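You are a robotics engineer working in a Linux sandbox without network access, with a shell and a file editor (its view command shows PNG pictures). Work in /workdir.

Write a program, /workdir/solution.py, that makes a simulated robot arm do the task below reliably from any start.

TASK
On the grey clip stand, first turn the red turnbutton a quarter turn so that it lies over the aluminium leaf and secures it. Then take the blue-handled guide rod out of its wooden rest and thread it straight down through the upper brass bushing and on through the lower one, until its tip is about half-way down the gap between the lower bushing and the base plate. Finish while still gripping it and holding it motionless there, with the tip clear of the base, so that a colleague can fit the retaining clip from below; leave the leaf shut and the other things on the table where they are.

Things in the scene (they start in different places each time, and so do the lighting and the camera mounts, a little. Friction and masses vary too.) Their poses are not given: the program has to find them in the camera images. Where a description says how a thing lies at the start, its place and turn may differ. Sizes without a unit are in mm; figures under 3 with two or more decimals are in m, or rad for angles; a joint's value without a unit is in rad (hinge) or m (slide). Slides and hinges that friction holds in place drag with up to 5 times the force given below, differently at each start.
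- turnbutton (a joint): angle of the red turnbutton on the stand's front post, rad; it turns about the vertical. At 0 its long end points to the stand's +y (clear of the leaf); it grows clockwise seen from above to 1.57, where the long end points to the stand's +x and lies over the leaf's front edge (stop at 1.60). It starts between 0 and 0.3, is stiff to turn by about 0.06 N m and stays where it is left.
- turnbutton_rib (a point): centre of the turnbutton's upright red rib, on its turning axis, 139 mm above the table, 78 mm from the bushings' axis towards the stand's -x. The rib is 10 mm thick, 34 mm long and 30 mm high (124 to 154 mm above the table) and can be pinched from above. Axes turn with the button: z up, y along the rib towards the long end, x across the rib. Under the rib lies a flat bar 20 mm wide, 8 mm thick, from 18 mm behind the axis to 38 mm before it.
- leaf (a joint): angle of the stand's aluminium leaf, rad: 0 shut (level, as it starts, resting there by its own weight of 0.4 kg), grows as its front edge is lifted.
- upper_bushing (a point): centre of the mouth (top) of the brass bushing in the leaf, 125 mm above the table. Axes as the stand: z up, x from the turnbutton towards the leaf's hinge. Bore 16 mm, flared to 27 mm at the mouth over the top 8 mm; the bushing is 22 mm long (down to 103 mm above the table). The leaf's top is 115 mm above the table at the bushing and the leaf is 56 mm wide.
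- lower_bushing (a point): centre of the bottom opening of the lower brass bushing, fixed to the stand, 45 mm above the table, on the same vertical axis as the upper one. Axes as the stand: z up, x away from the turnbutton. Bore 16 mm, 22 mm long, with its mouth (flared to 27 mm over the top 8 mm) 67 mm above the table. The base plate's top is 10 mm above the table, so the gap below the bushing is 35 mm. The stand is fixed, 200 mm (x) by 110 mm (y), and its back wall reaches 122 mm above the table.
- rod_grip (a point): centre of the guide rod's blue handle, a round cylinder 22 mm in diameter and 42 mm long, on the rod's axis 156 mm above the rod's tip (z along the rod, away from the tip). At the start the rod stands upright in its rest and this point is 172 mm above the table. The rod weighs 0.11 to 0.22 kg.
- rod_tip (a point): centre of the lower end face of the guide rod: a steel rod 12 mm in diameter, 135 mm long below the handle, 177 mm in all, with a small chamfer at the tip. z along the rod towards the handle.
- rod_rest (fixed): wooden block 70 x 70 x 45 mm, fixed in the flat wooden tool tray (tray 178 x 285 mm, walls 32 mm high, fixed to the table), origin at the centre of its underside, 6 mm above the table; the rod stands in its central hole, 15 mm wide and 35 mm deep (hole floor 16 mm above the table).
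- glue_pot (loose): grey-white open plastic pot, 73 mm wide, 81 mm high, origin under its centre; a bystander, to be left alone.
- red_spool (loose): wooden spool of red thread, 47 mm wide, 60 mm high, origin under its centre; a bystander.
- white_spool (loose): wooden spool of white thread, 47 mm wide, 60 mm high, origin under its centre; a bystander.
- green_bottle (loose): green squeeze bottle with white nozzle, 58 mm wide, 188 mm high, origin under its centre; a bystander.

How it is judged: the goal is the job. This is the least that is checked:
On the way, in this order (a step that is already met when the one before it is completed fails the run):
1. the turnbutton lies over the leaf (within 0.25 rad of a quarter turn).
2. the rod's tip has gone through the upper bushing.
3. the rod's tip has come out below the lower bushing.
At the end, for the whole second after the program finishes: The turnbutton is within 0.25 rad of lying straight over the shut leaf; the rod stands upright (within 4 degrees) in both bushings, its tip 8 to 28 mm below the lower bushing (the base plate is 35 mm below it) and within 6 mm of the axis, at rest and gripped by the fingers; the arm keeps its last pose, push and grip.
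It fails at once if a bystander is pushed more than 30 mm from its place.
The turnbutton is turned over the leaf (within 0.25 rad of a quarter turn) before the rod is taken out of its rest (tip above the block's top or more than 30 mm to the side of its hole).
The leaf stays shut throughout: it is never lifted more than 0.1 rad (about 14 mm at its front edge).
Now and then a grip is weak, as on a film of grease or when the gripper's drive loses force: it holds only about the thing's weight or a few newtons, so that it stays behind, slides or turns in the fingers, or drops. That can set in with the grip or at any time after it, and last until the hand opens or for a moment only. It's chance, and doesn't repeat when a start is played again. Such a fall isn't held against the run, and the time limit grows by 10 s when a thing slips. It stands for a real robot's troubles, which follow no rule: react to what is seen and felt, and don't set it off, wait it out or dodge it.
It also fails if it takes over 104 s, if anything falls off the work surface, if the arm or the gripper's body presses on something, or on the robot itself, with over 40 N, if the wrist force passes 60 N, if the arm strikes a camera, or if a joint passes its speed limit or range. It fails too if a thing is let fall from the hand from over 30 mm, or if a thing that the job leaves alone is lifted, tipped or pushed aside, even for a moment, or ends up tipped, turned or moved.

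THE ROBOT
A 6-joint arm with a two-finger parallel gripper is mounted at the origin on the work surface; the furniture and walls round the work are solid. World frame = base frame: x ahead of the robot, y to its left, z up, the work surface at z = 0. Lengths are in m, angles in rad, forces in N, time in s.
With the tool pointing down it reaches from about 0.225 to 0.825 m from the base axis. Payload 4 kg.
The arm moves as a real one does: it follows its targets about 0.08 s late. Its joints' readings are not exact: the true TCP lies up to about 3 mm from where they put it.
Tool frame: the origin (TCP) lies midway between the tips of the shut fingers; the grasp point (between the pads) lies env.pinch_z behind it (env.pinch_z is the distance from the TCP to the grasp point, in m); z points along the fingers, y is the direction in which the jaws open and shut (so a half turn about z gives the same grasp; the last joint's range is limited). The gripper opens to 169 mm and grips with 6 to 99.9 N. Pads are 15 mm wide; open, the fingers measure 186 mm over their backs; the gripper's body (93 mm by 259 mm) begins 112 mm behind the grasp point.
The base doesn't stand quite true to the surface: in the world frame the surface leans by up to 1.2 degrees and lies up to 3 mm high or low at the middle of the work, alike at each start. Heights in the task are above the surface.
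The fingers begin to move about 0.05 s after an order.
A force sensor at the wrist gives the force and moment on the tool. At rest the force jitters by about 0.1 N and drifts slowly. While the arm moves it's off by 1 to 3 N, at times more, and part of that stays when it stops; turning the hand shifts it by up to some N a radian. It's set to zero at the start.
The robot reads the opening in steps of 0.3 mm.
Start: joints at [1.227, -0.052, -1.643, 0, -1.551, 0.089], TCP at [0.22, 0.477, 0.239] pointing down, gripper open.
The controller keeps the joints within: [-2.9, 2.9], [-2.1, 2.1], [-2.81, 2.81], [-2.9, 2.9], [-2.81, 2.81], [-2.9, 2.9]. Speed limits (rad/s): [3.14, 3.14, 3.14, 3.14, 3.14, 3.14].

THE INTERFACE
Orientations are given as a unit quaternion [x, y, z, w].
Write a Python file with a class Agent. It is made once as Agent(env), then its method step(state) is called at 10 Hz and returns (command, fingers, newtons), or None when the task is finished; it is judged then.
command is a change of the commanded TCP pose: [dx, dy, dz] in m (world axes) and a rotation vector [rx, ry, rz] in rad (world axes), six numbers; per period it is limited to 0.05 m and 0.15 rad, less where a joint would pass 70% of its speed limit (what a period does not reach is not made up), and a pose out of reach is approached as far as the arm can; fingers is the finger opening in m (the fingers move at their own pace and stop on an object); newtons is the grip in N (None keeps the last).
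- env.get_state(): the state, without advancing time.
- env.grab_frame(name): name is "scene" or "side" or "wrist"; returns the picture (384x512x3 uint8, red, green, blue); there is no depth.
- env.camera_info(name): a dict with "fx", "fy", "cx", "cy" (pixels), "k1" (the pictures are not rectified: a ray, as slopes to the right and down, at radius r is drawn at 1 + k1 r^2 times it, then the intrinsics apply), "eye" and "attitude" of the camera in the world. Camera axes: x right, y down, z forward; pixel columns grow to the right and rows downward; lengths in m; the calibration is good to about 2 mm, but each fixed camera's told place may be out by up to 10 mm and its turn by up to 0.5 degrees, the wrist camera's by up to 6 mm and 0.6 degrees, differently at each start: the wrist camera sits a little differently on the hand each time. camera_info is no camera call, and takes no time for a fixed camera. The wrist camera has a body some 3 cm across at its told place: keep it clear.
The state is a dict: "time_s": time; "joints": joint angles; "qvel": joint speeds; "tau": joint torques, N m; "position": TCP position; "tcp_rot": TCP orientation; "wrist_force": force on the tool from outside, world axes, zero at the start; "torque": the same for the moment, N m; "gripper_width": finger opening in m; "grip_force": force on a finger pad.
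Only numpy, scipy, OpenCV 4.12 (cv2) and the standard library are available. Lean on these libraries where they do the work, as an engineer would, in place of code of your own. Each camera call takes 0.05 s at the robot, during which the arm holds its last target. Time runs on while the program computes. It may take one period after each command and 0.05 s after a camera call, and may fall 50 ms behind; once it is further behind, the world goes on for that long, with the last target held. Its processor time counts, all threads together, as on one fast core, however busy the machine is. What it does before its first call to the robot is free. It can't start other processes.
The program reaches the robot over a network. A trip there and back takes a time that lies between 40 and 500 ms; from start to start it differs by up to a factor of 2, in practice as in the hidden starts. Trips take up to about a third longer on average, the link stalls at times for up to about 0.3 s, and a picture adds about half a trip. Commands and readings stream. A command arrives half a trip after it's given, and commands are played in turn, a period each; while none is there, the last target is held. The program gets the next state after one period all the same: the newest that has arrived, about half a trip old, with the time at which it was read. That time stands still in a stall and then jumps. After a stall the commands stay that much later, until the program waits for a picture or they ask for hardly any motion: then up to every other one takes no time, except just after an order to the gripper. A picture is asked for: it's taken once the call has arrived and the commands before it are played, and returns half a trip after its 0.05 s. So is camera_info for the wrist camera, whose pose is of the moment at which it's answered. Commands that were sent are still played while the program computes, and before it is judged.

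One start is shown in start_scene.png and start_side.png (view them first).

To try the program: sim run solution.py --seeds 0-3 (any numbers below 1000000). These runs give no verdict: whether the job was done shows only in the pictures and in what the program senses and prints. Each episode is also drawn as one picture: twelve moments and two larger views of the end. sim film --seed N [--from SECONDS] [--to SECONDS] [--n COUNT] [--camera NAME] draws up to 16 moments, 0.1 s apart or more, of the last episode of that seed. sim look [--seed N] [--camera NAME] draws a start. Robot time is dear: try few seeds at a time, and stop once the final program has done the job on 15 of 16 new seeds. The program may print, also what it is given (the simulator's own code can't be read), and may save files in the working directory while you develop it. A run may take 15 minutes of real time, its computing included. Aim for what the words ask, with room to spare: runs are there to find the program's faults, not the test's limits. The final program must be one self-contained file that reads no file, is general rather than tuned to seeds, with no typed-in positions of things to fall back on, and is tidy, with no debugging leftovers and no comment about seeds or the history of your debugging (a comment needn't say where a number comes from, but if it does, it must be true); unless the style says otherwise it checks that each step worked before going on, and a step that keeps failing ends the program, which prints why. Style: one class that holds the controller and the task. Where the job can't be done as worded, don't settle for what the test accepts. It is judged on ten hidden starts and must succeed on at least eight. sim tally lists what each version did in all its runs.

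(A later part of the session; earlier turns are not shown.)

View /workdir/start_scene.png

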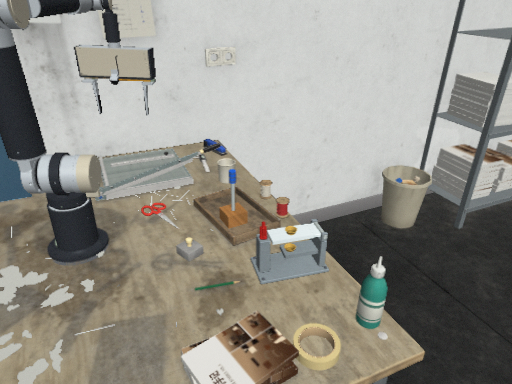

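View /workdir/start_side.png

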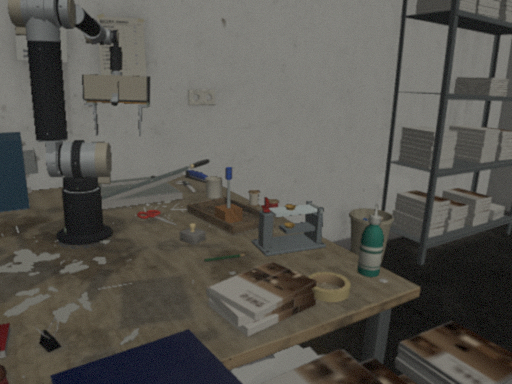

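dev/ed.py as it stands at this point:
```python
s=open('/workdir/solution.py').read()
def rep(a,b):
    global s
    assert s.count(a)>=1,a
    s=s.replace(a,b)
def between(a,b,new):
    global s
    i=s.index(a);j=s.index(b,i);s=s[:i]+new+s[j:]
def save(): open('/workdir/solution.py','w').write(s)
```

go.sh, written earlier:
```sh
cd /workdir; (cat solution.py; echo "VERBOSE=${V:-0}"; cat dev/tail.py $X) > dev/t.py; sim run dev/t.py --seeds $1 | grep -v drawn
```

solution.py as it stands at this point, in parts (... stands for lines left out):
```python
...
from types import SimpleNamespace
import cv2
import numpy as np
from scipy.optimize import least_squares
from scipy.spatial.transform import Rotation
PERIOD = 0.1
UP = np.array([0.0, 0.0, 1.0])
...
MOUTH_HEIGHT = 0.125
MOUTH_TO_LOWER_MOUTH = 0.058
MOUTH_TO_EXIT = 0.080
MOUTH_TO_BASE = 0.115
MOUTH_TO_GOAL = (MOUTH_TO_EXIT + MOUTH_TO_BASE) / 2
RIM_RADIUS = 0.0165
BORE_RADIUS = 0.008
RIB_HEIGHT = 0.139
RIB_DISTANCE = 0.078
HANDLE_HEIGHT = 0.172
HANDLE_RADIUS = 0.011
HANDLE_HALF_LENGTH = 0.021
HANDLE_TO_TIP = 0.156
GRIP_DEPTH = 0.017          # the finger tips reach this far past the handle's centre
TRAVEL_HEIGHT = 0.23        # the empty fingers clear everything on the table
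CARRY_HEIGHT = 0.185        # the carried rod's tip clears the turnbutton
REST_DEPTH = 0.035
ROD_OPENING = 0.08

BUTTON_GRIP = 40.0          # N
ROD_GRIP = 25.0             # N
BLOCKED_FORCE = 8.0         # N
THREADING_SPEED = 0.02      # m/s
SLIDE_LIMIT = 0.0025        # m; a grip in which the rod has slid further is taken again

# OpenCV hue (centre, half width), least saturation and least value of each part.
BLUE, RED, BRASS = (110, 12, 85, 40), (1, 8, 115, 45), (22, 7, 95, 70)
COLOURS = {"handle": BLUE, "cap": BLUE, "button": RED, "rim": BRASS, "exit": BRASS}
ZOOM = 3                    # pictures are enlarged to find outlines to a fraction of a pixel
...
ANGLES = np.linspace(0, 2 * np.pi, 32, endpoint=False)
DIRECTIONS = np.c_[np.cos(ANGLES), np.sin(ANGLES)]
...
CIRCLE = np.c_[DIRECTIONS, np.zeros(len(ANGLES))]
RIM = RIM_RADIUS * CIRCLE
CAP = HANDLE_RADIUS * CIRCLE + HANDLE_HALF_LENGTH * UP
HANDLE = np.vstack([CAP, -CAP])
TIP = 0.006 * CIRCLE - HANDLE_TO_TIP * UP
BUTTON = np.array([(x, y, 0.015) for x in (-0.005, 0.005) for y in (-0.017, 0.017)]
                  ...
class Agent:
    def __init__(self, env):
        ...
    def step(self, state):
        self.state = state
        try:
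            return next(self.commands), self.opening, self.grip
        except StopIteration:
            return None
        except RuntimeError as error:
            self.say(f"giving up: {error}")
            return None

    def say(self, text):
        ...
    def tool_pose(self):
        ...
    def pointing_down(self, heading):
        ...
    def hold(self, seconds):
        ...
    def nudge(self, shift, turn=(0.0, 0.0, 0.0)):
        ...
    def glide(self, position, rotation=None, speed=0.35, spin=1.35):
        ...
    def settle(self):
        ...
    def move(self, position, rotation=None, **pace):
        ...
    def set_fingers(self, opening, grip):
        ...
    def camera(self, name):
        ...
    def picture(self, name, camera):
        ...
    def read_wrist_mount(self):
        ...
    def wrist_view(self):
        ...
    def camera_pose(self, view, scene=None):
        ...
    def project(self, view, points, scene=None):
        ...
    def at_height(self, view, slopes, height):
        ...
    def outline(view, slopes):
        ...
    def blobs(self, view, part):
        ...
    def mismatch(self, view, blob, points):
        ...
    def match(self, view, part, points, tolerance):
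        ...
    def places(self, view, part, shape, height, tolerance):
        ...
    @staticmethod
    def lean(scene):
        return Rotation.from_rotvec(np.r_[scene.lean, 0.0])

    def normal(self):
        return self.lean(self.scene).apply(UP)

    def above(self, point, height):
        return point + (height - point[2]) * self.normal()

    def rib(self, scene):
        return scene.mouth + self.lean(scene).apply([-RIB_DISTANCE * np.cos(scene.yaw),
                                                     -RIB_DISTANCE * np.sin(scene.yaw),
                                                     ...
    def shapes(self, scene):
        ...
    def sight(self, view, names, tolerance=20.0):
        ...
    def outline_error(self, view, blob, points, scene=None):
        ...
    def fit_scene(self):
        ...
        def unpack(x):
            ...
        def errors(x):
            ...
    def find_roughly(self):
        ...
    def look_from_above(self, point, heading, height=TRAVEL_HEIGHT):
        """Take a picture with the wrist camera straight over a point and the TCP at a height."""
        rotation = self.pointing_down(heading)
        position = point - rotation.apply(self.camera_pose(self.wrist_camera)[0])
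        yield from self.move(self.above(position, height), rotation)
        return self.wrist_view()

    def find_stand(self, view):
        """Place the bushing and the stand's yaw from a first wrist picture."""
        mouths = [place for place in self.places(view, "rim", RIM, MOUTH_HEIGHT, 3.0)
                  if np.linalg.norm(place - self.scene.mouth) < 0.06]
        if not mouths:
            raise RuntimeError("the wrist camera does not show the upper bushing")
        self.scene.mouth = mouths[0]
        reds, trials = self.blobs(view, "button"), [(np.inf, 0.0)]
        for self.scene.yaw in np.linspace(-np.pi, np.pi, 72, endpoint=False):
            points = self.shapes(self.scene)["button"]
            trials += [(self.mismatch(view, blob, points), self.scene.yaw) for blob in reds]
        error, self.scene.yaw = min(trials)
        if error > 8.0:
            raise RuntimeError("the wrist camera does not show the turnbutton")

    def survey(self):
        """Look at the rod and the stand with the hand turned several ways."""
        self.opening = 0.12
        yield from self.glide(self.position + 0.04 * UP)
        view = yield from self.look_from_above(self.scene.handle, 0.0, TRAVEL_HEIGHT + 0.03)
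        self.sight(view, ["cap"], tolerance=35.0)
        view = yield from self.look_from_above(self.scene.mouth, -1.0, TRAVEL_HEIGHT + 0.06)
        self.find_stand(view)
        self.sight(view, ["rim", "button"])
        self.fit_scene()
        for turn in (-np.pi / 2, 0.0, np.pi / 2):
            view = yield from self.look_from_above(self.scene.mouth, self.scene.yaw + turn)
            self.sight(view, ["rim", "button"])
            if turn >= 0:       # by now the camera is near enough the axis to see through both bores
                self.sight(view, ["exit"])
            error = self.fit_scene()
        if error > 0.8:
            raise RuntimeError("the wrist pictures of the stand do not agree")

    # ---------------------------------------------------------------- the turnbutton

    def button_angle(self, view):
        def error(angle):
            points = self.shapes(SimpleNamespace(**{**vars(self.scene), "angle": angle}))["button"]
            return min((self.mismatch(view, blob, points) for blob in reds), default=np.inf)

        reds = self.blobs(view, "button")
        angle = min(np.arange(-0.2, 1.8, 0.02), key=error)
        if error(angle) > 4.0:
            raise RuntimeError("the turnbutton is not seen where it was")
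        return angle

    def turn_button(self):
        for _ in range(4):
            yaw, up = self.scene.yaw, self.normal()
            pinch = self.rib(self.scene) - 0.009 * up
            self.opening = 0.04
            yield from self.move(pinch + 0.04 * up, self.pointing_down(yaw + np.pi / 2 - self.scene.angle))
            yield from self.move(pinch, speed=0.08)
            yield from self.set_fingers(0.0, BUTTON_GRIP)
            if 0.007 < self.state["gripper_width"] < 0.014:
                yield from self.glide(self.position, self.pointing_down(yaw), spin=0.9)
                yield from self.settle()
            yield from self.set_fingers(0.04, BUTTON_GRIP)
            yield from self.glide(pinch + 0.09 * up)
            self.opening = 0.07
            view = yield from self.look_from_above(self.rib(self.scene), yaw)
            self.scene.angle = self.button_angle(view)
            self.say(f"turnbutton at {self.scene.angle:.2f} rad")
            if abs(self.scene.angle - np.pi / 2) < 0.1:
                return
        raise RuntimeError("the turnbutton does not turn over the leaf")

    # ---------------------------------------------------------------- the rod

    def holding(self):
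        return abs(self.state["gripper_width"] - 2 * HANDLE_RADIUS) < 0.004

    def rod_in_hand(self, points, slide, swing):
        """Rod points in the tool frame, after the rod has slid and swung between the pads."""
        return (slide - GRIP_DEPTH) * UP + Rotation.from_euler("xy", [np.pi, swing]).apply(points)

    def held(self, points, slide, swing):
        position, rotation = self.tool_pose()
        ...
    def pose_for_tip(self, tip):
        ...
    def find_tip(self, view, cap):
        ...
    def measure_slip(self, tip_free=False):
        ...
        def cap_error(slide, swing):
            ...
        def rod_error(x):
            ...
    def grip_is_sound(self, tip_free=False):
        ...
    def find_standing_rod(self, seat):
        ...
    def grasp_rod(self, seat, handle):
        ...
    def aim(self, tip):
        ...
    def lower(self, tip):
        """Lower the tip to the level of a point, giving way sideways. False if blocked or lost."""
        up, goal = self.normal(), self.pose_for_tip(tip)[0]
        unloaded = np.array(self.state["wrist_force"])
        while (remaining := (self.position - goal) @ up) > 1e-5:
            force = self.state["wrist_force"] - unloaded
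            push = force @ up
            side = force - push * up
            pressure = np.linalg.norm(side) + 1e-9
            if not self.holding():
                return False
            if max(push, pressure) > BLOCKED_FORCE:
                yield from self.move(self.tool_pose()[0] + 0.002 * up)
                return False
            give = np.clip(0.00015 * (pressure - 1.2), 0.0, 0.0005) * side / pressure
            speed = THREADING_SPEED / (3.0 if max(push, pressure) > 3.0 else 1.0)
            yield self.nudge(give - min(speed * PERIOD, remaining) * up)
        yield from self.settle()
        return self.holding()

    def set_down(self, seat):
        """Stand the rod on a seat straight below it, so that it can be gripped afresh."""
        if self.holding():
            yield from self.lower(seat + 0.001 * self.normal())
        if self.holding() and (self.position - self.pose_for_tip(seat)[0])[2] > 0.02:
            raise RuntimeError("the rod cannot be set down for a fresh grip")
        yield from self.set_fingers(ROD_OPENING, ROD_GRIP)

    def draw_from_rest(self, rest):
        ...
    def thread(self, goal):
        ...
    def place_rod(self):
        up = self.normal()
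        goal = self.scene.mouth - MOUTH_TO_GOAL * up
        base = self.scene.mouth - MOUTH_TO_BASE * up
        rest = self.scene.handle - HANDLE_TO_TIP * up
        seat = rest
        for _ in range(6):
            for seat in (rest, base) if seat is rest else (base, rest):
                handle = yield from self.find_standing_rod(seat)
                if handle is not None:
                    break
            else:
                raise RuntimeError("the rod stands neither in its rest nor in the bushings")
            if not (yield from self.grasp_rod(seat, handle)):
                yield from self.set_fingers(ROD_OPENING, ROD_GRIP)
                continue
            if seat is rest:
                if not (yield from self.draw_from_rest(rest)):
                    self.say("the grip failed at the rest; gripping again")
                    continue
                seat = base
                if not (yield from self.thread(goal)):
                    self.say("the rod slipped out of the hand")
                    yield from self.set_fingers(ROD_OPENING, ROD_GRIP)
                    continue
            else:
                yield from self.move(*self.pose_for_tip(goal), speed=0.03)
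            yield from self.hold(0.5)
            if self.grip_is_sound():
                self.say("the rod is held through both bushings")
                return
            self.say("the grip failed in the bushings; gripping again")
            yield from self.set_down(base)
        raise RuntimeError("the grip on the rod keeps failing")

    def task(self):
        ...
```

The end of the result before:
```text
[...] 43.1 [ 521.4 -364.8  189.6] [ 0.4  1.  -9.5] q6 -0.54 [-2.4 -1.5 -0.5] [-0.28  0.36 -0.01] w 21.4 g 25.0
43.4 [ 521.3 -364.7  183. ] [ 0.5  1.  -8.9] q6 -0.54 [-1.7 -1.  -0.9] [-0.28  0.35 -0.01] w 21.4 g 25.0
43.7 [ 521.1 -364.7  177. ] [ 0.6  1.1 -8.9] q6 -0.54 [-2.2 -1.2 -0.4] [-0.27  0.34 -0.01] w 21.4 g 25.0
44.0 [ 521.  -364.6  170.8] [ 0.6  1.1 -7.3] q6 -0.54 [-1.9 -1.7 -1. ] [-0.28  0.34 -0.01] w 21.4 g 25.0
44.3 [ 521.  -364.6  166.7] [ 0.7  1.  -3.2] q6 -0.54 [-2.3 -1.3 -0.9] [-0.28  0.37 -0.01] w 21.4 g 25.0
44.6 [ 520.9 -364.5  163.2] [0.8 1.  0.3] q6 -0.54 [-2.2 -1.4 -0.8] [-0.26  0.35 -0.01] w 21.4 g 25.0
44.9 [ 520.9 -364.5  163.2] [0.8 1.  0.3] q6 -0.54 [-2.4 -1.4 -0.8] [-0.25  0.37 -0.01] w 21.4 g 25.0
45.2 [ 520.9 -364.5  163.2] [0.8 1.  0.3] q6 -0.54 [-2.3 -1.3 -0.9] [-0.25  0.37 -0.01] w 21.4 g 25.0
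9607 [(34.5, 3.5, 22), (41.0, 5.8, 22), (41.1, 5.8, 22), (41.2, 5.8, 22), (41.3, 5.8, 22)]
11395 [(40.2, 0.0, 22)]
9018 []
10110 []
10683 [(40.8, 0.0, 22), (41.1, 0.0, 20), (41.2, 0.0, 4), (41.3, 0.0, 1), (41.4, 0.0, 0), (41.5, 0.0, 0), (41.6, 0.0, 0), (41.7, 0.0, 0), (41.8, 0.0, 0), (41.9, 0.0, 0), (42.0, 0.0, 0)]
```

```bash
cd /workdir; PYTHONPATH=dev python3 - <<'E'
from ed import *
rep('''        unloaded = np.array(self.state["wrist_force"])
        while (remaining := (self.position - goal) @ up) > 1e-5:
''','''        unloaded, felt_at = np.array(self.state["wrist_force"]), None
        while (remaining := (self.position - goal) @ up) > 1e-5:
            if self.state["time_s"] == felt_at:     # the link has stalled: do not go on blind
                yield np.zeros(6)
                continue
            felt_at = self.state["time_s"]
''')
rep('''        self.state = state
        try:
''','''        self.state = state
        self.tighten_sagging_grip()
        try:
''')
rep('''    def rod_in_hand(''','''    def tighten_sagging_grip(self):
        if (self.gripped_cap is not None and self.grip < TIGHT_GRIP and self.holding()
                and self.state["grip_force"] < ROD_GRIP / 2):
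            self.say("the grip force has sagged; squeezing harder")
            self.grip = TIGHT_GRIP

    def release(self):
        self.gripped_cap = None
        yield from self.set_fingers(ROD_OPENING,  ROD_GRIP)

    def rod_in_hand(''')
rep("self.set_fingers(ROD_OPENING, ROD_GRIP)","self.release()")
rep("ROD_OPENING,  ROD_GRIP","ROD_OPENING, ROD_GRIP")
rep("BLOCKED_FORCE = 8","TIGHT_GRIP = 60.0           # N\nBLOCKED_FORCE = 8")
rep("self.scene.mouth, -1.0, TRAVEL","self.scene.mouth, self.bearing() - 0.6, TRAVEL")
rep("self.scene.yaw + turn)","self.bearing() + turn)")
rep("    def above(",'''    def bearing(self):
        """The heading at which the last joint is at mid-range over the stand."""
        return np.arctan2(self.scene.mouth[1], self.scene.mouth[0])

    def above(''')
between("    def turn_button(","            self.opening = 0.04",'''    def turn_button(self):
        up = self.normal()
        pinch = self.rib(self.scene) - RIB_GRIP_DEPTH * up
        # Of the two ways to pinch the rib, take the one that keeps the last joint nearer mid-range.
        yaw = self.scene.yaw - np.pi * round((self.scene.yaw + np.pi / 4 - self.bearing()) / np.pi)
        for _ in range(4):
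''')
rep("TRAVEL_HEIGHT = 0.23 ","RIB_GRIP_DEPTH = 0.009      # and this far past the rib's\nTRAVEL_HEIGHT = 0.23 ")
rep('''        reds, trials = self.blobs(view, "button"), [(np.inf, 0.0)]
        for self.scene.yaw in np.linspace(-np.pi, np.pi, 72, endpoint=False):
            points = self.shapes(self.scene)["button"]
            trials += [(self.mismatch(view, blob, points), self.scene.yaw) for blob in reds]
        error, self.scene.yaw = min(trials)
        if error > 8.0:
            raise RuntimeError("the wrist camera does not show the turnbutton")
''','''        self.scene.yaw = self.search_button(view, "yaw", np.linspace(-np.pi, np.pi, 73), 8.0)
''')
between("    def button_angle","    def turn_button","")
rep("self.button_angle(view)",'self.search_button(view, "angle", np.arange(-0.2, 1.8, 0.02), 4.0)')
rep("    def find_stand(",'''    def search_button(self, view, unknown, values, tolerance):
        """The value of one unknown of the scene that best explains the turnbutton's outline."""
        blobs = self.blobs(view, "button")

        def error(value):
            points = self.shapes(SimpleNamespace(**{**vars(self.scene), unknown: value}))["button"]
            return min((self.mismatch(view, blob, points) for blob in blobs), default=np.inf)

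        best = min(values, key=error)
        if error(best) > tolerance:
            raise RuntimeError("the wrist camera does not show the turnbutton")
        return best

    def find_stand(''')
save()
E
cat solution.py; cat >> dev/inj.py <<'E'
    def set_fingers(s,o,g):
        yield from super().set_fingers(o,g)
        if o==0 and g==BUTTON_GRIP and s.mode=='button' and not s._done: s._done=True; s.grip=6.0
E
echo "MODES={11395:'button',9018:'hover'}" > dev/m.py; X="dev/inj.py dev/m.py" bash dev/go.sh 1-2 > dev/o.txt
```

```bash
cd /workdir; cat dev/o.txt
```

```text
"""Secure the leaf with the turnbutton, then thread the guide rod through both bushings.

A fixed camera tells roughly where the stand and the rod are. Their exact poses, the lean of
the table and the error of the wrist camera's mount are then fitted together to the outlines
seen in several wrist pictures. The task is a generator that yields one command per period.
"""
from types import SimpleNamespace

import cv2
import numpy as np
from scipy.optimize import least_squares
from scipy.spatial.transform import Rotation

PERIOD = 0.1
UP = np.array([0.0, 0.0, 1.0])

# Sizes and heights above the table, m.
MOUTH_HEIGHT = 0.125
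MOUTH_TO_LOWER_MOUTH = 0.058
MOUTH_TO_EXIT = 0.080
MOUTH_TO_BASE = 0.115
MOUTH_TO_GOAL = (MOUTH_TO_EXIT + MOUTH_TO_BASE) / 2
RIM_RADIUS = 0.0165
BORE_RADIUS = 0.008
RIB_HEIGHT = 0.139
RIB_DISTANCE = 0.078
HANDLE_HEIGHT = 0.172
HANDLE_RADIUS = 0.011
HANDLE_HALF_LENGTH = 0.021
HANDLE_TO_TIP = 0.156
GRIP_DEPTH = 0.017          # the finger tips reach this far past the handle's centre
RIB_GRIP_DEPTH = 0.009      # and this far past the rib's
TRAVEL_HEIGHT = 0.23        # the empty fingers clear everything on the table
CARRY_HEIGHT = 0.185        # the carried rod's tip clears the turnbutton
REST_DEPTH = 0.035
ROD_OPENING = 0.08

BUTTON_GRIP = 40.0          # N
ROD_GRIP = 25.0             # N
TIGHT_GRIP = 60.0           # N
BLOCKED_FORCE = 8.0         # N
THREADING_SPEED = 0.02      # m/s
SLIDE_LIMIT = 0.0025        # m; a grip in which the rod has slid further is taken again

# OpenCV hue (centre, half width), least saturation and least value of each part.
BLUE, RED, BRASS = (110, 12, 85, 40), (1, 8, 115, 45), (22, 7, 95, 70)
COLOURS = {"handle": BLUE, "cap": BLUE, "button": RED, "rim": BRASS, "exit": BRASS}
ZOOM = 3                    # pictures are enlarged to find outlines to a fraction of a pixel

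# An outline is described by how far it reaches in each of these directions.
ANGLES = np.linspace(0, 2 * np.pi, 32, endpoint=False)
DIRECTIONS = np.c_[np.cos(ANGLES), np.sin(ANGLES)]

# Shapes, as points whose convex hull gives the outline.
CIRCLE = np.c_[DIRECTIONS, np.zeros(len(ANGLES))]
RIM = RIM_RADIUS * CIRCLE
CAP = HANDLE_RADIUS * CIRCLE + HANDLE_HALF_LENGTH * UP
HANDLE = np.vstack([CAP, -CAP])
TIP = 0.006 * CIRCLE - HANDLE_TO_TIP * UP
BUTTON = np.array([(x, y, 0.015) for x in (-0.005, 0.005) for y in (-0.017, 0.017)]
                  + [(x, y, z) for x in (-0.01, 0.01) for y in (-0.018, 0.038)
                     for z in (-0.023, -0.015)])


class Agent:
    def __init__(self, env):
        self.env = env
        self.state = env.get_state()
        self.position, self.rotation = self.tool_pose()     # the commanded pose
        self.opening = self.state["gripper_width"]
        self.grip = ROD_GRIP
        self.wrist_camera = None
        self.scene = None
        self.sightings = []
        self.slide = self.swing = 0.0
        self.gripped_cap = None
        self.commands = self.task()

    def step(self, state):
        self.state = state
        self.tighten_sagging_grip()
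        try:
            return next(self.commands), self.opening, self.grip
        except StopIteration:
            return None
        except RuntimeError as error:
            self.say(f"giving up: {error}")
            return None

    def say(self, text):
        print(f"[{self.state['time_s']:5.1f} s] {text}")

    # ---------------------------------------------------------------- motion

    def tool_pose(self):
        return np.array(self.state["position"]), Rotation.from_quat(self.state["tcp_rot"])

    def pointing_down(self, heading):
        """The tool square to the table, with its camera side towards the heading."""
        return self.lean(self.scene) * Rotation.from_euler("xz", [np.pi, heading])

    def hold(self, seconds):
        for _ in range(round(seconds / PERIOD)):
            yield np.zeros(6)

    def nudge(self, shift, turn=(0.0, 0.0, 0.0)):
        self.position = self.position + shift
        self.rotation = Rotation.from_rotvec(turn) * self.rotation
        return np.r_[shift, turn]

    def glide(self, position, rotation=None, speed=0.35, spin=1.35):
        """Send a straight move that starts and stops smoothly."""
        shift = position - self.position
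        turn = np.zeros(3) if rotation is None else (rotation * self.rotation.inv()).as_rotvec()
        distance, angle = np.linalg.norm(shift), np.linalg.norm(turn)
        acceleration = 0.8 if self.holding() else 1.5
        duration = max(1.5 * distance / speed, 1.5 * angle / spin,
                       np.sqrt(6 * distance / acceleration), 2 * PERIOD)
        phase = np.linspace(0, 1, int(np.ceil(duration / PERIOD)) + 1)
        for share in np.diff(phase ** 2 * (3 - 2 * phase)):
            yield self.nudge(share * shift, share * turn)

    def settle(self):
        """Wait until fresh readings show the arm at rest."""
        yield from self.hold(0.3)
        for _ in range(20):
            time, joints = self.state["time_s"], np.array(self.state["joints"])
            yield np.zeros(6)
            if self.state["time_s"] > time and np.abs(self.state["joints"] - joints).max() < 4e-4:
                return

    def move(self, position, rotation=None, **pace):
        """Move through free space and take out what error remains."""
        rotation = self.rotation if rotation is None else rotation
        for _ in range(4):
            yield from self.glide(position, rotation, **pace)
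            yield from self.settle()
            self.position, self.rotation = self.tool_pose()
            if (np.linalg.norm(position - self.position) < 0.004
                    and (rotation * self.rotation.inv()).magnitude() < 0.02):
                return
        raise RuntimeError("the arm does not reach its target")

    def set_fingers(self, opening, grip):
        """Order an opening and wait until the fingers reach it or stop on something."""
        self.opening, self.grip = opening, grip
        start = self.state["gripper_width"]
        for _ in range(25):
            time, width = self.state["time_s"], self.state["gripper_width"]
            yield np.zeros(6)
            stopped = self.state["time_s"] > time and abs(self.state["gripper_width"] - width) < 2e-4
            if stopped and (abs(width - start) > 0.002 or abs(width - opening) < 0.002):
                return

    # ---------------------------------------------------------------- pictures

    def camera(self, name):
        info = self.env.camera_info(name)
        matrix = np.array([[info["fx"], 0, info["cx"]], [0, info["fy"], info["cy"]], [0, 0, 1]])
        return SimpleNamespace(matrix=matrix, focal=info["fx"], eye=np.array(info["eye"]),
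                               distortion=np.array([info["k1"], 0, 0, 0]), on_wrist=name == "wrist",
                               axes=Rotation.from_quat(info["attitude"]).as_matrix())

    def picture(self, name, camera):
        image = self.env.grab_frame(name)
        self.state = self.env.get_state()
        hsv = cv2.cvtColor(cv2.resize(image, None, fx=ZOOM, fy=ZOOM), cv2.COLOR_RGB2HSV)
        return SimpleNamespace(**vars(camera), image=image, hsv=hsv)

    def read_wrist_mount(self):
        """Keep the wrist camera's told pose, in the tool frame."""
        camera = self.camera("wrist")
        self.state = self.env.get_state()
        position, rotation = self.tool_pose()
        camera.eye = rotation.inv().apply(camera.eye - position)
        camera.axes = rotation.inv().as_matrix() @ camera.axes
        self.wrist_camera = camera

    def wrist_view(self):
        view = self.picture("wrist", self.wrist_camera)
        position, rotation = self.tool_pose()
        view.eye = position + rotation.apply(view.eye)
        view.axes = rotation.as_matrix() @ view.axes
        return view

    def camera_pose(self, view, scene=None):
        """Eye and axes of a view, corrected by the fitted error of the wrist mount."""
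        if not view.on_wrist:
            return view.eye, view.axes
        scene = scene or self.scene
        return (view.eye + view.axes @ scene.mount_shift,
                view.axes @ cv2.Rodrigues(scene.mount_turn)[0])

    def project(self, view, points, scene=None):
        """Slopes of the rays to world points."""
        eye, axes = self.camera_pose(view, scene)
        local = (points - eye) @ axes
        return local[..., :2] / local[..., 2:]

    def at_height(self, view, slopes, height):
        eye, axes = self.camera_pose(view)
        ray = axes @ np.r_[slopes, 1.0]
        return eye + ray * (height - eye[2]) / ray[2]

    @staticmethod
    def outline(view, slopes):
        """How far a set of rays reaches in each direction, in pixels."""
        return view.focal * (slopes @ DIRECTIONS.T).max(axis=0)

    def blobs(self, view, part):
        """The patches in a view that have the colour of a part.

        The cap is the handle's top face, which is brighter than its side. The exit is the lower
        bushing's bottom opening, seen from above as a hole in the brass.
        """
        hue, spread, saturation, value = COLOURS[part]
        holes = part == "exit"
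        mask = np.zeros(view.hsv.shape[:2], np.uint8)
        for centre in (hue, hue + 180):
            mask |= cv2.inRange(view.hsv, (centre - spread, saturation, value),
                                (centre + spread, 255, 255))
        if part == "cap":
            chroma = cv2.multiply(view.hsv[..., 1], view.hsv[..., 2], scale=1 / 255) & mask
            peak = cv2.dilate(chroma, np.ones((40 * ZOOM, 40 * ZOOM)))
            mask &= cv2.compare(chroma, cv2.convertScaleAbs(peak, alpha=0.7), cv2.CMP_GT)
        mask = cv2.morphologyEx(mask, cv2.MORPH_OPEN, np.ones((ZOOM, ZOOM)))
        if not holes:
            mask = cv2.morphologyEx(mask, cv2.MORPH_CLOSE, np.ones((3 * ZOOM, 3 * ZOOM)))
        contours, tree = cv2.findContours(mask, cv2.RETR_CCOMP, cv2.CHAIN_APPROX_SIMPLE)
        found = []
        for index, contour in enumerate(contours):
            if (tree[0, index, 3] >= 0) != holes or cv2.contourArea(contour) < 15 * ZOOM ** 2:
                continue
            pixels = (cv2.convexHull(contour) + 0.5) / ZOOM - 0.5
            slopes = cv2.undistortPoints(pixels, view.matrix, view.distortion)[:, 0]
            found.append(SimpleNamespace(outline=self.outline(view, slopes),
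                                         centre=(slopes.min(axis=0) + slopes.max(axis=0)) / 2))
        return found

    def mismatch(self, view, blob, points):
        """RMS distance in pixels between a blob's outline and that of world points."""
        error = blob.outline - self.outline(view, self.project(view, points))
        return np.sqrt(np.mean(error ** 2))

    def match(self, view, part, points, tolerance):
        """The blob that lies where the points are expected, or None."""
        blob = min(self.blobs(view, part), default=None,
                   key=lambda blob: self.mismatch(view, blob, points))
        return blob if blob and self.mismatch(view, blob, points) < tolerance else None

    def places(self, view, part, shape, height, tolerance):
        """Places within reach where a blob looks like the shape at that height, best first."""
        found = []
        for blob in self.blobs(view, part):
            place = self.at_height(view, blob.centre, height)
            slopes = self.project(view, place + shape)
            skew = (slopes.min(axis=0) + slopes.max(axis=0)) / 2 - blob.centre
            place = self.at_height(view, blob.centre - skew, height)
            error = self.mismatch(view, blob, place + shape)
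            if error < tolerance and 0.225 < np.linalg.norm(place[:2]) < 0.825:
                found.append((error, place))
        return [place for _, place in sorted(found, key=lambda item: item[0])]

    # ---------------------------------------------------------------- model of the scene

    @staticmethod
    def lean(scene):
        return Rotation.from_rotvec(np.r_[scene.lean, 0.0])

    def normal(self):
        return self.lean(self.scene).apply(UP)

    def bearing(self):
        """The heading at which the last joint is at mid-range over the stand."""
        return np.arctan2(self.scene.mouth[1], self.scene.mouth[0])

    def above(self, point, height):
        return point + (height - point[2]) * self.normal()

    def rib(self, scene):
        return scene.mouth + self.lean(scene).apply([-RIB_DISTANCE * np.cos(scene.yaw),
                                                     -RIB_DISTANCE * np.sin(scene.yaw),
                                                     RIB_HEIGHT - MOUTH_HEIGHT])

    def shapes(self, scene):
        """World points of each part that is fitted."""
        lean = self.lean(scene)
        button = lean * Rotation.from_rotvec((scene.yaw - scene.angle) * UP)
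        return {"rim": scene.mouth + lean.apply(RIM),
                "exit": scene.mouth + lean.apply(BORE_RADIUS * CIRCLE - MOUTH_TO_EXIT * UP),
                "button": self.rib(scene) + button.apply(BUTTON),
                "cap": scene.handle + lean.apply(CAP)}

    def sight(self, view, names, tolerance=20.0):
        """Record the outlines of the named things that a view shows."""
        shapes = self.shapes(self.scene)
        for name in names:
            blob = self.match(view, name, shapes[name], tolerance)
            if blob:
                self.sightings.append((name, view, blob))

    def outline_error(self, view, blob, points, scene=None):
        """Pixel errors round an outline; an even growth, as from blur, counts for less."""
        error = self.outline(view, self.project(view, points, scene)) - blob.outline
        return error - 0.8 * error.mean()

    def fit_scene(self):
        """Fit the scene and the wrist mount to all the outlines seen so far."""
        def unpack(x):
            return SimpleNamespace(mouth=x[0:3], handle=x[3:6], yaw=x[6], angle=x[7], lean=x[8:10],
                                   mount_shift=x[10:13], mount_turn=x[13:16])

        def errors(x):
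            scene = unpack(x)
            shapes = self.shapes(scene)
            seen = [self.outline_error(view, blob, shapes[name], scene)
                    for name, view, blob in self.sightings]
            rise = (scene.handle - scene.mouth) @ self.lean(scene).apply(UP)
            expected = np.r_[scene.mount_shift / 0.006, scene.mount_turn / 0.01, scene.lean / 0.03,
                             (scene.mouth[2] - MOUTH_HEIGHT) / 0.01,
                             (rise - HANDLE_HEIGHT + MOUTH_HEIGHT) / 0.001]
            return np.concatenate(seen + [expected])

        s = self.scene
        start = np.r_[s.mouth, s.handle, s.yaw, s.angle, s.lean, s.mount_shift, s.mount_turn]
        fit = least_squares(errors, start, loss="soft_l1", f_scale=0.5, x_scale="jac",
                            ftol=1e-4, max_nfev=30)
        self.scene = unpack(fit.x)
        return np.median(np.abs(fit.fun))

    # ---------------------------------------------------------------- finding the things
< truncated lines 332-335 >
... = [], []
        for name in ("scene", "side", "scene"):
            view = self.picture(name, self.camera(name))
            handles = handles or self.places(view, "handle", HANDLE, HANDLE_HEIGHT, 1.5)
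            mouths = mouths or [
                place for place in self.places(view, "rim", RIM, MOUTH_HEIGHT, 2.5)
                if self.match(view, "rim", place + RIM - MOUTH_TO_LOWER_MOUTH * UP, 3.5)]
            if handles and mouths:
                self.scene = SimpleNamespace(mouth=mouths[0], handle=handles[0], yaw=0.0, angle=0.15,
                                             lean=np.zeros(2), mount_shift=np.zeros(3),
                                             mount_turn=np.zeros(3))
                return
        raise RuntimeError(f"the fixed cameras do not show the {'stand' if handles else 'rod'}")

    def look_from_above(self, point, heading, height=TRAVEL_HEIGHT):
        """Take a picture with the wrist camera straight over a point and the TCP at a height."""
        rotation = self.pointing_down(heading)
        position = point - rotation.apply(self.camera_pose(self.wrist_camera)[0])
        yield from self.move(self.above(position, height), rotation)
        return self.wrist_view()

    def search_button(self, view, unknown, values, tolerance):
        """The value of one unknown of the scene that best explains the turnbutton's outline."""
        blobs = self.blobs(view, "button")

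        def error(value):
            points = self.shapes(SimpleNamespace(**{**vars(self.scene), unknown: value}))["button"]
            return min((self.mismatch(view, blob, points) for blob in blobs), default=np.inf)

        best = min(values, key=error)
        if error(best) > tolerance:
            raise RuntimeError("the wrist camera does not show the turnbutton")
        return best

    def find_stand(self, view):
        """Place the bushing and the stand's yaw from a first wrist picture."""
        mouths = [place for place in self.places(view, "rim", RIM, MOUTH_HEIGHT, 3.0)
                  if np.linalg.norm(place - self.scene.mouth) < 0.06]
        if not mouths:
            raise RuntimeError("the wrist camera does not show the upper bushing")
        self.scene.mouth = mouths[0]
        self.scene.yaw = self.search_button(view, "yaw", np.linspace(-np.pi, np.pi, 73), 8.0)

    def survey(self):
        """Look at the rod and the stand with the hand turned several ways."""
        self.opening = 0.12
        yield from self.glide(self.position + 0.04 * UP)
        view = yield from self.look_from_above(self.scene.handle, 0.0, TRAVEL_HEIGHT + 0.03)
        self.sight(view, ["cap"], tolerance=35.0)
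        view = yield from self.look_from_above(self.scene.mouth, self.bearing() - 0.6, TRAVEL_HEIGHT + 0.06)
        self.find_stand(view)
        self.sight(view, ["rim", "button"])
        self.fit_scene()
        for turn in (-np.pi / 2, 0.0, np.pi / 2):
            view = yield from self.look_from_above(self.scene.mouth, self.bearing() + turn)
            self.sight(view, ["rim", "button"])
            if turn >= 0:       # by now the camera is near enough the axis to see through both bores
                self.sight(view, ["exit"])
            error = self.fit_scene()
        if error > 0.8:
            raise RuntimeError("the wrist pictures of the stand do not agree")

    # ---------------------------------------------------------------- the turnbutton

    def turn_button(self):
        up = self.normal()
        pinch = self.rib(self.scene) - RIB_GRIP_DEPTH * up
        # Of the two ways to pinch the rib, take the one that keeps the last joint nearer mid-range.
        yaw = self.scene.yaw - np.pi * round((self.scene.yaw + np.pi / 4 - self.bearing()) / np.pi)
        for _ in range(4):
            self.opening = 0.04
            yield from self.move(pinch + 0.04 * up, self.pointing_down(yaw + np.pi / 2 - self.scene.angle))
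            yield from self.move(pinch, speed=0.08)
            yield from self.set_fingers(0.0, BUTTON_GRIP)
            if 0.007 < self.state["gripper_width"] < 0.014:
                yield from self.glide(self.position, self.pointing_down(yaw), spin=0.9)
                yield from self.settle()
            yield from self.set_fingers(0.04, BUTTON_GRIP)
            yield from self.glide(pinch + 0.09 * up)
            self.opening = 0.07
            view = yield from self.look_from_above(self.rib(self.scene), yaw)
            self.scene.angle = self.search_button(view, "angle", np.arange(-0.2, 1.8, 0.02), 4.0)
            self.say(f"turnbutton at {self.scene.angle:.2f} rad")
            if abs(self.scene.angle - np.pi / 2) < 0.1:
                return
        raise RuntimeError("the turnbutton does not turn over the leaf")

    # ---------------------------------------------------------------- the rod

    def holding(self):
        return abs(self.state["gripper_width"] - 2 * HANDLE_RADIUS) < 0.004

    def tighten_sagging_grip(self):
        if (self.gripped_cap is not None and self.grip < TIGHT_GRIP and self.holding()
                and self.state["grip_force"] < ROD_GRIP / 2):
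            self.say("the grip force has sagged; squeezing harder")
            self.grip = TIGHT_GRIP

    def release(self):
        self.gripped_cap = None
        yield from self.set_fingers(ROD_OPENING, ROD_GRIP)

    def rod_in_hand(self, points, slide, swing):
        """Rod points in the tool frame, after the rod has slid and swung between the pads."""
        return (slide - GRIP_DEPTH) * UP + Rotation.from_euler("xy", [np.pi, swing]).apply(points)

    def held(self, points, slide, swing):
        position, rotation = self.tool_pose()
        return position + rotation.apply(self.rod_in_hand(points, slide, swing))

    def pose_for_tip(self, tip):
        """The tool pose that holds the rod upright with its tip at a point."""
        rotation = self.pointing_down(0.0) * Rotation.from_euler("y", -self.swing)
        return tip - rotation.apply(self.rod_in_hand(-HANDLE_TO_TIP * UP, self.slide, self.swing)), rotation

    def find_tip(self, view, cap):
        """Follow the steel shaft out from the handle; returns the direction and the end's slopes."""
        along = self.project(view, self.held(TIP, self.slide, self.swing)).mean(axis=0) - cap.centre
        along /= np.linalg.norm(along)
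        handle = self.project(view, self.held(HANDLE, self.slide, self.swing)) - cap.centre
        steps = (handle @ along).max() + np.arange(3.0, 50.0, 0.25) / view.focal
        slopes = cap.centre + np.outer(steps, along)
        pixels = cv2.projectPoints(np.c_[slopes, np.ones(len(slopes))], np.zeros(3), np.zeros(3),
                                   view.matrix, view.distortion)[0].astype(np.float32)
        colours = cv2.remap(view.image, pixels, None, cv2.INTER_LINEAR)[:, 0].astype(float)
        change = np.linalg.norm(colours - np.median(colours[:12], axis=0), axis=1)
        beyond = np.flatnonzero(change > 30.0)
        if len(beyond) == 0 or beyond[0] <= 12:
            return None
        half = max(30.0, change[beyond[0]:beyond[0] + 8].max() / 2)
        return along, slopes[np.argmax(change > half)]

    def measure_slip(self, tip_free=False):
        """See how the rod has slid and, if its tip shows, how it hangs. False if it is gone."""
        view = self.wrist_view()
        cap = self.match(view, "cap", self.held(CAP, self.slide, self.swing), 25.0)
        if not cap or not self.holding():
            return False

        def cap_error(slide, swing):
            return self.outline_error(view, cap, self.held(CAP, slide, swing)) - self.gripped_cap

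        def rod_error(x):
            reach = (self.project(view, self.held(TIP, *x)) - end) @ along
            return np.r_[cap_error(*x), 10 * view.focal * reach.max()]

        self.slide = least_squares(lambda x: cap_error(x[0], self.swing), [0.0], method="lm").x[0]
        tip = tip_free and self.find_tip(view, cap)
        if tip:
            along, end = tip
            self.slide, self.swing = least_squares(rod_error, [0.0, 0.0], method="lm").x
        return True

    def grip_is_sound(self, tip_free=False):
        return (self.measure_slip(tip_free) and abs(self.slide) < SLIDE_LIMIT
                and self.state["grip_force"] > ROD_GRIP / 2)

    def find_standing_rod(self, seat):
        """Look for the rod standing with its tip at a seat; returns its handle's centre or None."""
        handle = seat + HANDLE_TO_TIP * self.normal()
        self.opening = ROD_OPENING
        yield from self.move(self.above(handle, TRAVEL_HEIGHT), self.pointing_down(0.0))
        places = self.places(self.wrist_view(), "cap", self.lean(self.scene).apply(CAP), handle[2], 2.5)
        place = next((place for place in places if np.linalg.norm(place - handle) < 0.02), None)
        if place is None:
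            return None
        return handle + (place - handle) * HANDLE_TO_TIP / (HANDLE_TO_TIP + HANDLE_HALF_LENGTH)

    def grasp_rod(self, seat, handle):
        """Grip the standing rod along its axis and remember how its cap looks in the hand."""
        axis = (handle - seat) / np.linalg.norm(handle - seat)
        rotation = Rotation.from_rotvec(np.cross(self.normal(), axis)) * self.pointing_down(0.0)
        yield from self.move(handle - GRIP_DEPTH * axis, rotation, speed=0.1)
        yield from self.set_fingers(0.0, ROD_GRIP)
        self.slide = self.swing = 0.0
        view = self.wrist_view()
        cap = self.match(view, "cap", self.held(CAP, 0.0, 0.0), 5.0)
        if not cap or not self.holding():
            return False
        self.gripped_cap = self.outline_error(view, cap, self.held(CAP, 0.0, 0.0))
        return True

    def aim(self, tip):
        """Bring the tip to a point in free space, making up for any slip. False if the rod is gone."""
        for _ in range(4):
            yield from self.move(*self.pose_for_tip(tip), speed=0.28)
            if not self.measure_slip(tip_free=True):
                return False
            miss = self.held(-HANDLE_TO_TIP * UP, self.slide, self.swing) - tip
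            if np.linalg.norm(miss[:2]) < 0.003:
                break
        return True

    def lower(self, tip):
        """Lower the tip to the level of a point, giving way sideways. False if blocked or lost."""
        up, goal = self.normal(), self.pose_for_tip(tip)[0]
        unloaded, felt_at = np.array(self.state["wrist_force"]), None
        while (remaining := (self.position - goal) @ up) > 1e-5:
            if self.state["time_s"] == felt_at:     # the link has stalled: do not go on blind
                yield np.zeros(6)
                continue
            felt_at = self.state["time_s"]
            force = self.state["wrist_force"] - unloaded
            push = force @ up
            side = force - push * up
            pressure = np.linalg.norm(side) + 1e-9
            if not self.holding():
                return False
            if max(push, pressure) > BLOCKED_FORCE:
                yield from self.move(self.tool_pose()[0] + 0.002 * up)
                return False
            give = np.clip(0.00015 * (pressure - 1.2), 0.0, 0.0005) * side / pressure
            speed = THREADING_SPEED / (3.0 if max(push, pressure) > 3.0 else 1.0)
            yield self.nudge(give - min(speed * PERIOD, remaining) * up)
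        yield from self.settle()
        return self.holding()

    def set_down(self, seat):
        """Stand the rod on a seat straight below it, so that it can be gripped afresh."""
        if self.holding():
            yield from self.lower(seat + 0.001 * self.normal())
        if self.holding() and (self.position - self.pose_for_tip(seat)[0])[2] > 0.02:
            raise RuntimeError("the rod cannot be set down for a fresh grip")
        yield from self.release()

    def draw_from_rest(self, rest):
        """Lift the rod out; if the grip fails on the way, leave it in the rest and return False."""
        up = self.normal()
        yield from self.move(*self.pose_for_tip(rest + 0.02 * up), speed=0.05)
        if not self.grip_is_sound():
            yield from self.set_down(rest)
            return False
        yield from self.move(*self.pose_for_tip(self.above(rest, CARRY_HEIGHT)), speed=0.17)
        if self.grip_is_sound(tip_free=True):
            return True
        if self.holding() and (yield from self.aim(rest + (REST_DEPTH + 0.03) * up)):
            yield from self.move(*self.pose_for_tip(rest + (REST_DEPTH + 0.005) * up))
        yield from self.set_down(rest)
        return False

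    def thread(self, goal):
        """Carry the rod to the stand and lower it through the bushings. False if it is lost."""
        up, mouth = self.normal(), self.scene.mouth
        for _ in range(3):
            if not (yield from self.aim(self.above(mouth, CARRY_HEIGHT))):
                return False
            yield from self.move(*self.pose_for_tip(mouth + 0.005 * up))
            if (yield from self.lower(goal)):
                return True
            if not self.holding():
                return False
            self.say("the rod is blocked; drawing it back")
        raise RuntimeError("the rod does not go through the bushings")

    def place_rod(self):
        up = self.normal()
        goal = self.scene.mouth - MOUTH_TO_GOAL * up
        base = self.scene.mouth - MOUTH_TO_BASE * up
        rest = self.scene.handle - HANDLE_TO_TIP * up
        seat = rest
        for _ in range(6):
            for seat in (rest, base) if seat is rest else (base, rest):
                handle = yield from self.find_standing_rod(seat)
                if handle is not None:
                    break
            else:
                raise RuntimeError("the rod stands neither in its rest nor in the bushings")
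            if not (yield from self.grasp_rod(seat, handle)):
                yield from self.release()
                continue
            if seat is rest:
                if not (yield from self.draw_from_rest(rest)):
                    self.say("the grip failed at the rest; gripping again")
                    continue
                seat = base
                if not (yield from self.thread(goal)):
                    self.say("the rod slipped out of the hand")
                    yield from self.release()
                    continue
            else:
                yield from self.move(*self.pose_for_tip(goal), speed=0.03)
            yield from self.hold(0.5)
            if self.grip_is_sound():
                self.say("the rod is held through both bushings")
                return
            self.say("the grip failed in the bushings; gripping again")
            yield from self.set_down(base)
        raise RuntimeError("the grip on the rod keeps failing")

    def task(self):
        self.find_roughly()
        self.read_wrist_mount()
        yield from self.survey()
        yield from self.turn_button()
        yield from self.place_rod()
```

```text
seed 1: ran (54.84 s, 0.11 s of it while the program computed)
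  peaks (forces smoothed over 0.04 s; joint_speed as a share of its limit): {'wrist_N': 6.55, 'joint_speed': 0.46}
  printed:
    id 11395
    mode button
    [ 25.5 s] turnbutton at 1.18 rad
    [ 33.5 s] turnbutton at 1.56 rad
       40.1 slip True -0.06 mm 0.0000
       42.3 slip True -0.19 mm -0.0039
       44.9 slip True -0.05 mm -0.0008
       52.7 slip True -0.10 mm -0.0008
    [ 52.7 s] the rod is held through both bushings
    {'mouth': [525.8, -282.6, 124.9], 'handle': [487.9, -45.8, 173.9], 'yaw': -1.9, 'angle': 1560.0, 'lean': [6.5, 13.6], 'mount_shift': [2.6, -1.5, -2.1], 'mount_turn': [3.3, 3.0, -1.0]}
seed 2: ran (47.97 s, 0.05 s of it while the program computed)
  peaks (forces smoothed over 0.04 s; joint_speed as a share of its limit): {'wrist_N': 4.77, 'joint_speed': 0.45}
  printed:
    id 9018
    mode hover
    [ 26.1 s] turnbutton at 1.58 rad
       32.7 slip True 0.11 mm 0.0000
       34.9 slip True -0.17 mm -0.0055
    [ 37.3 s] the grip force has sagged; squeezing harder
       37.9 slip False -0.17 mm -0.0055
    [ 37.9 s] the rod slipped out of the hand
       45.9 slip True 0.49 mm 0.0000
    [ 45.9 s] the rod is held through both bushings
    {'mouth': [517.5, -365.8, 123.0], 'handle': [497.7, -57.9, 173.9], 'yaw': -955.4, 'angle': 1580.0, 'lean': [11.9, 10.7], 'mount_shift': [-2.1, -2.8, -2.7], 'mount_turn': [2.6, -2.8, -0.3]}
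2 run
```

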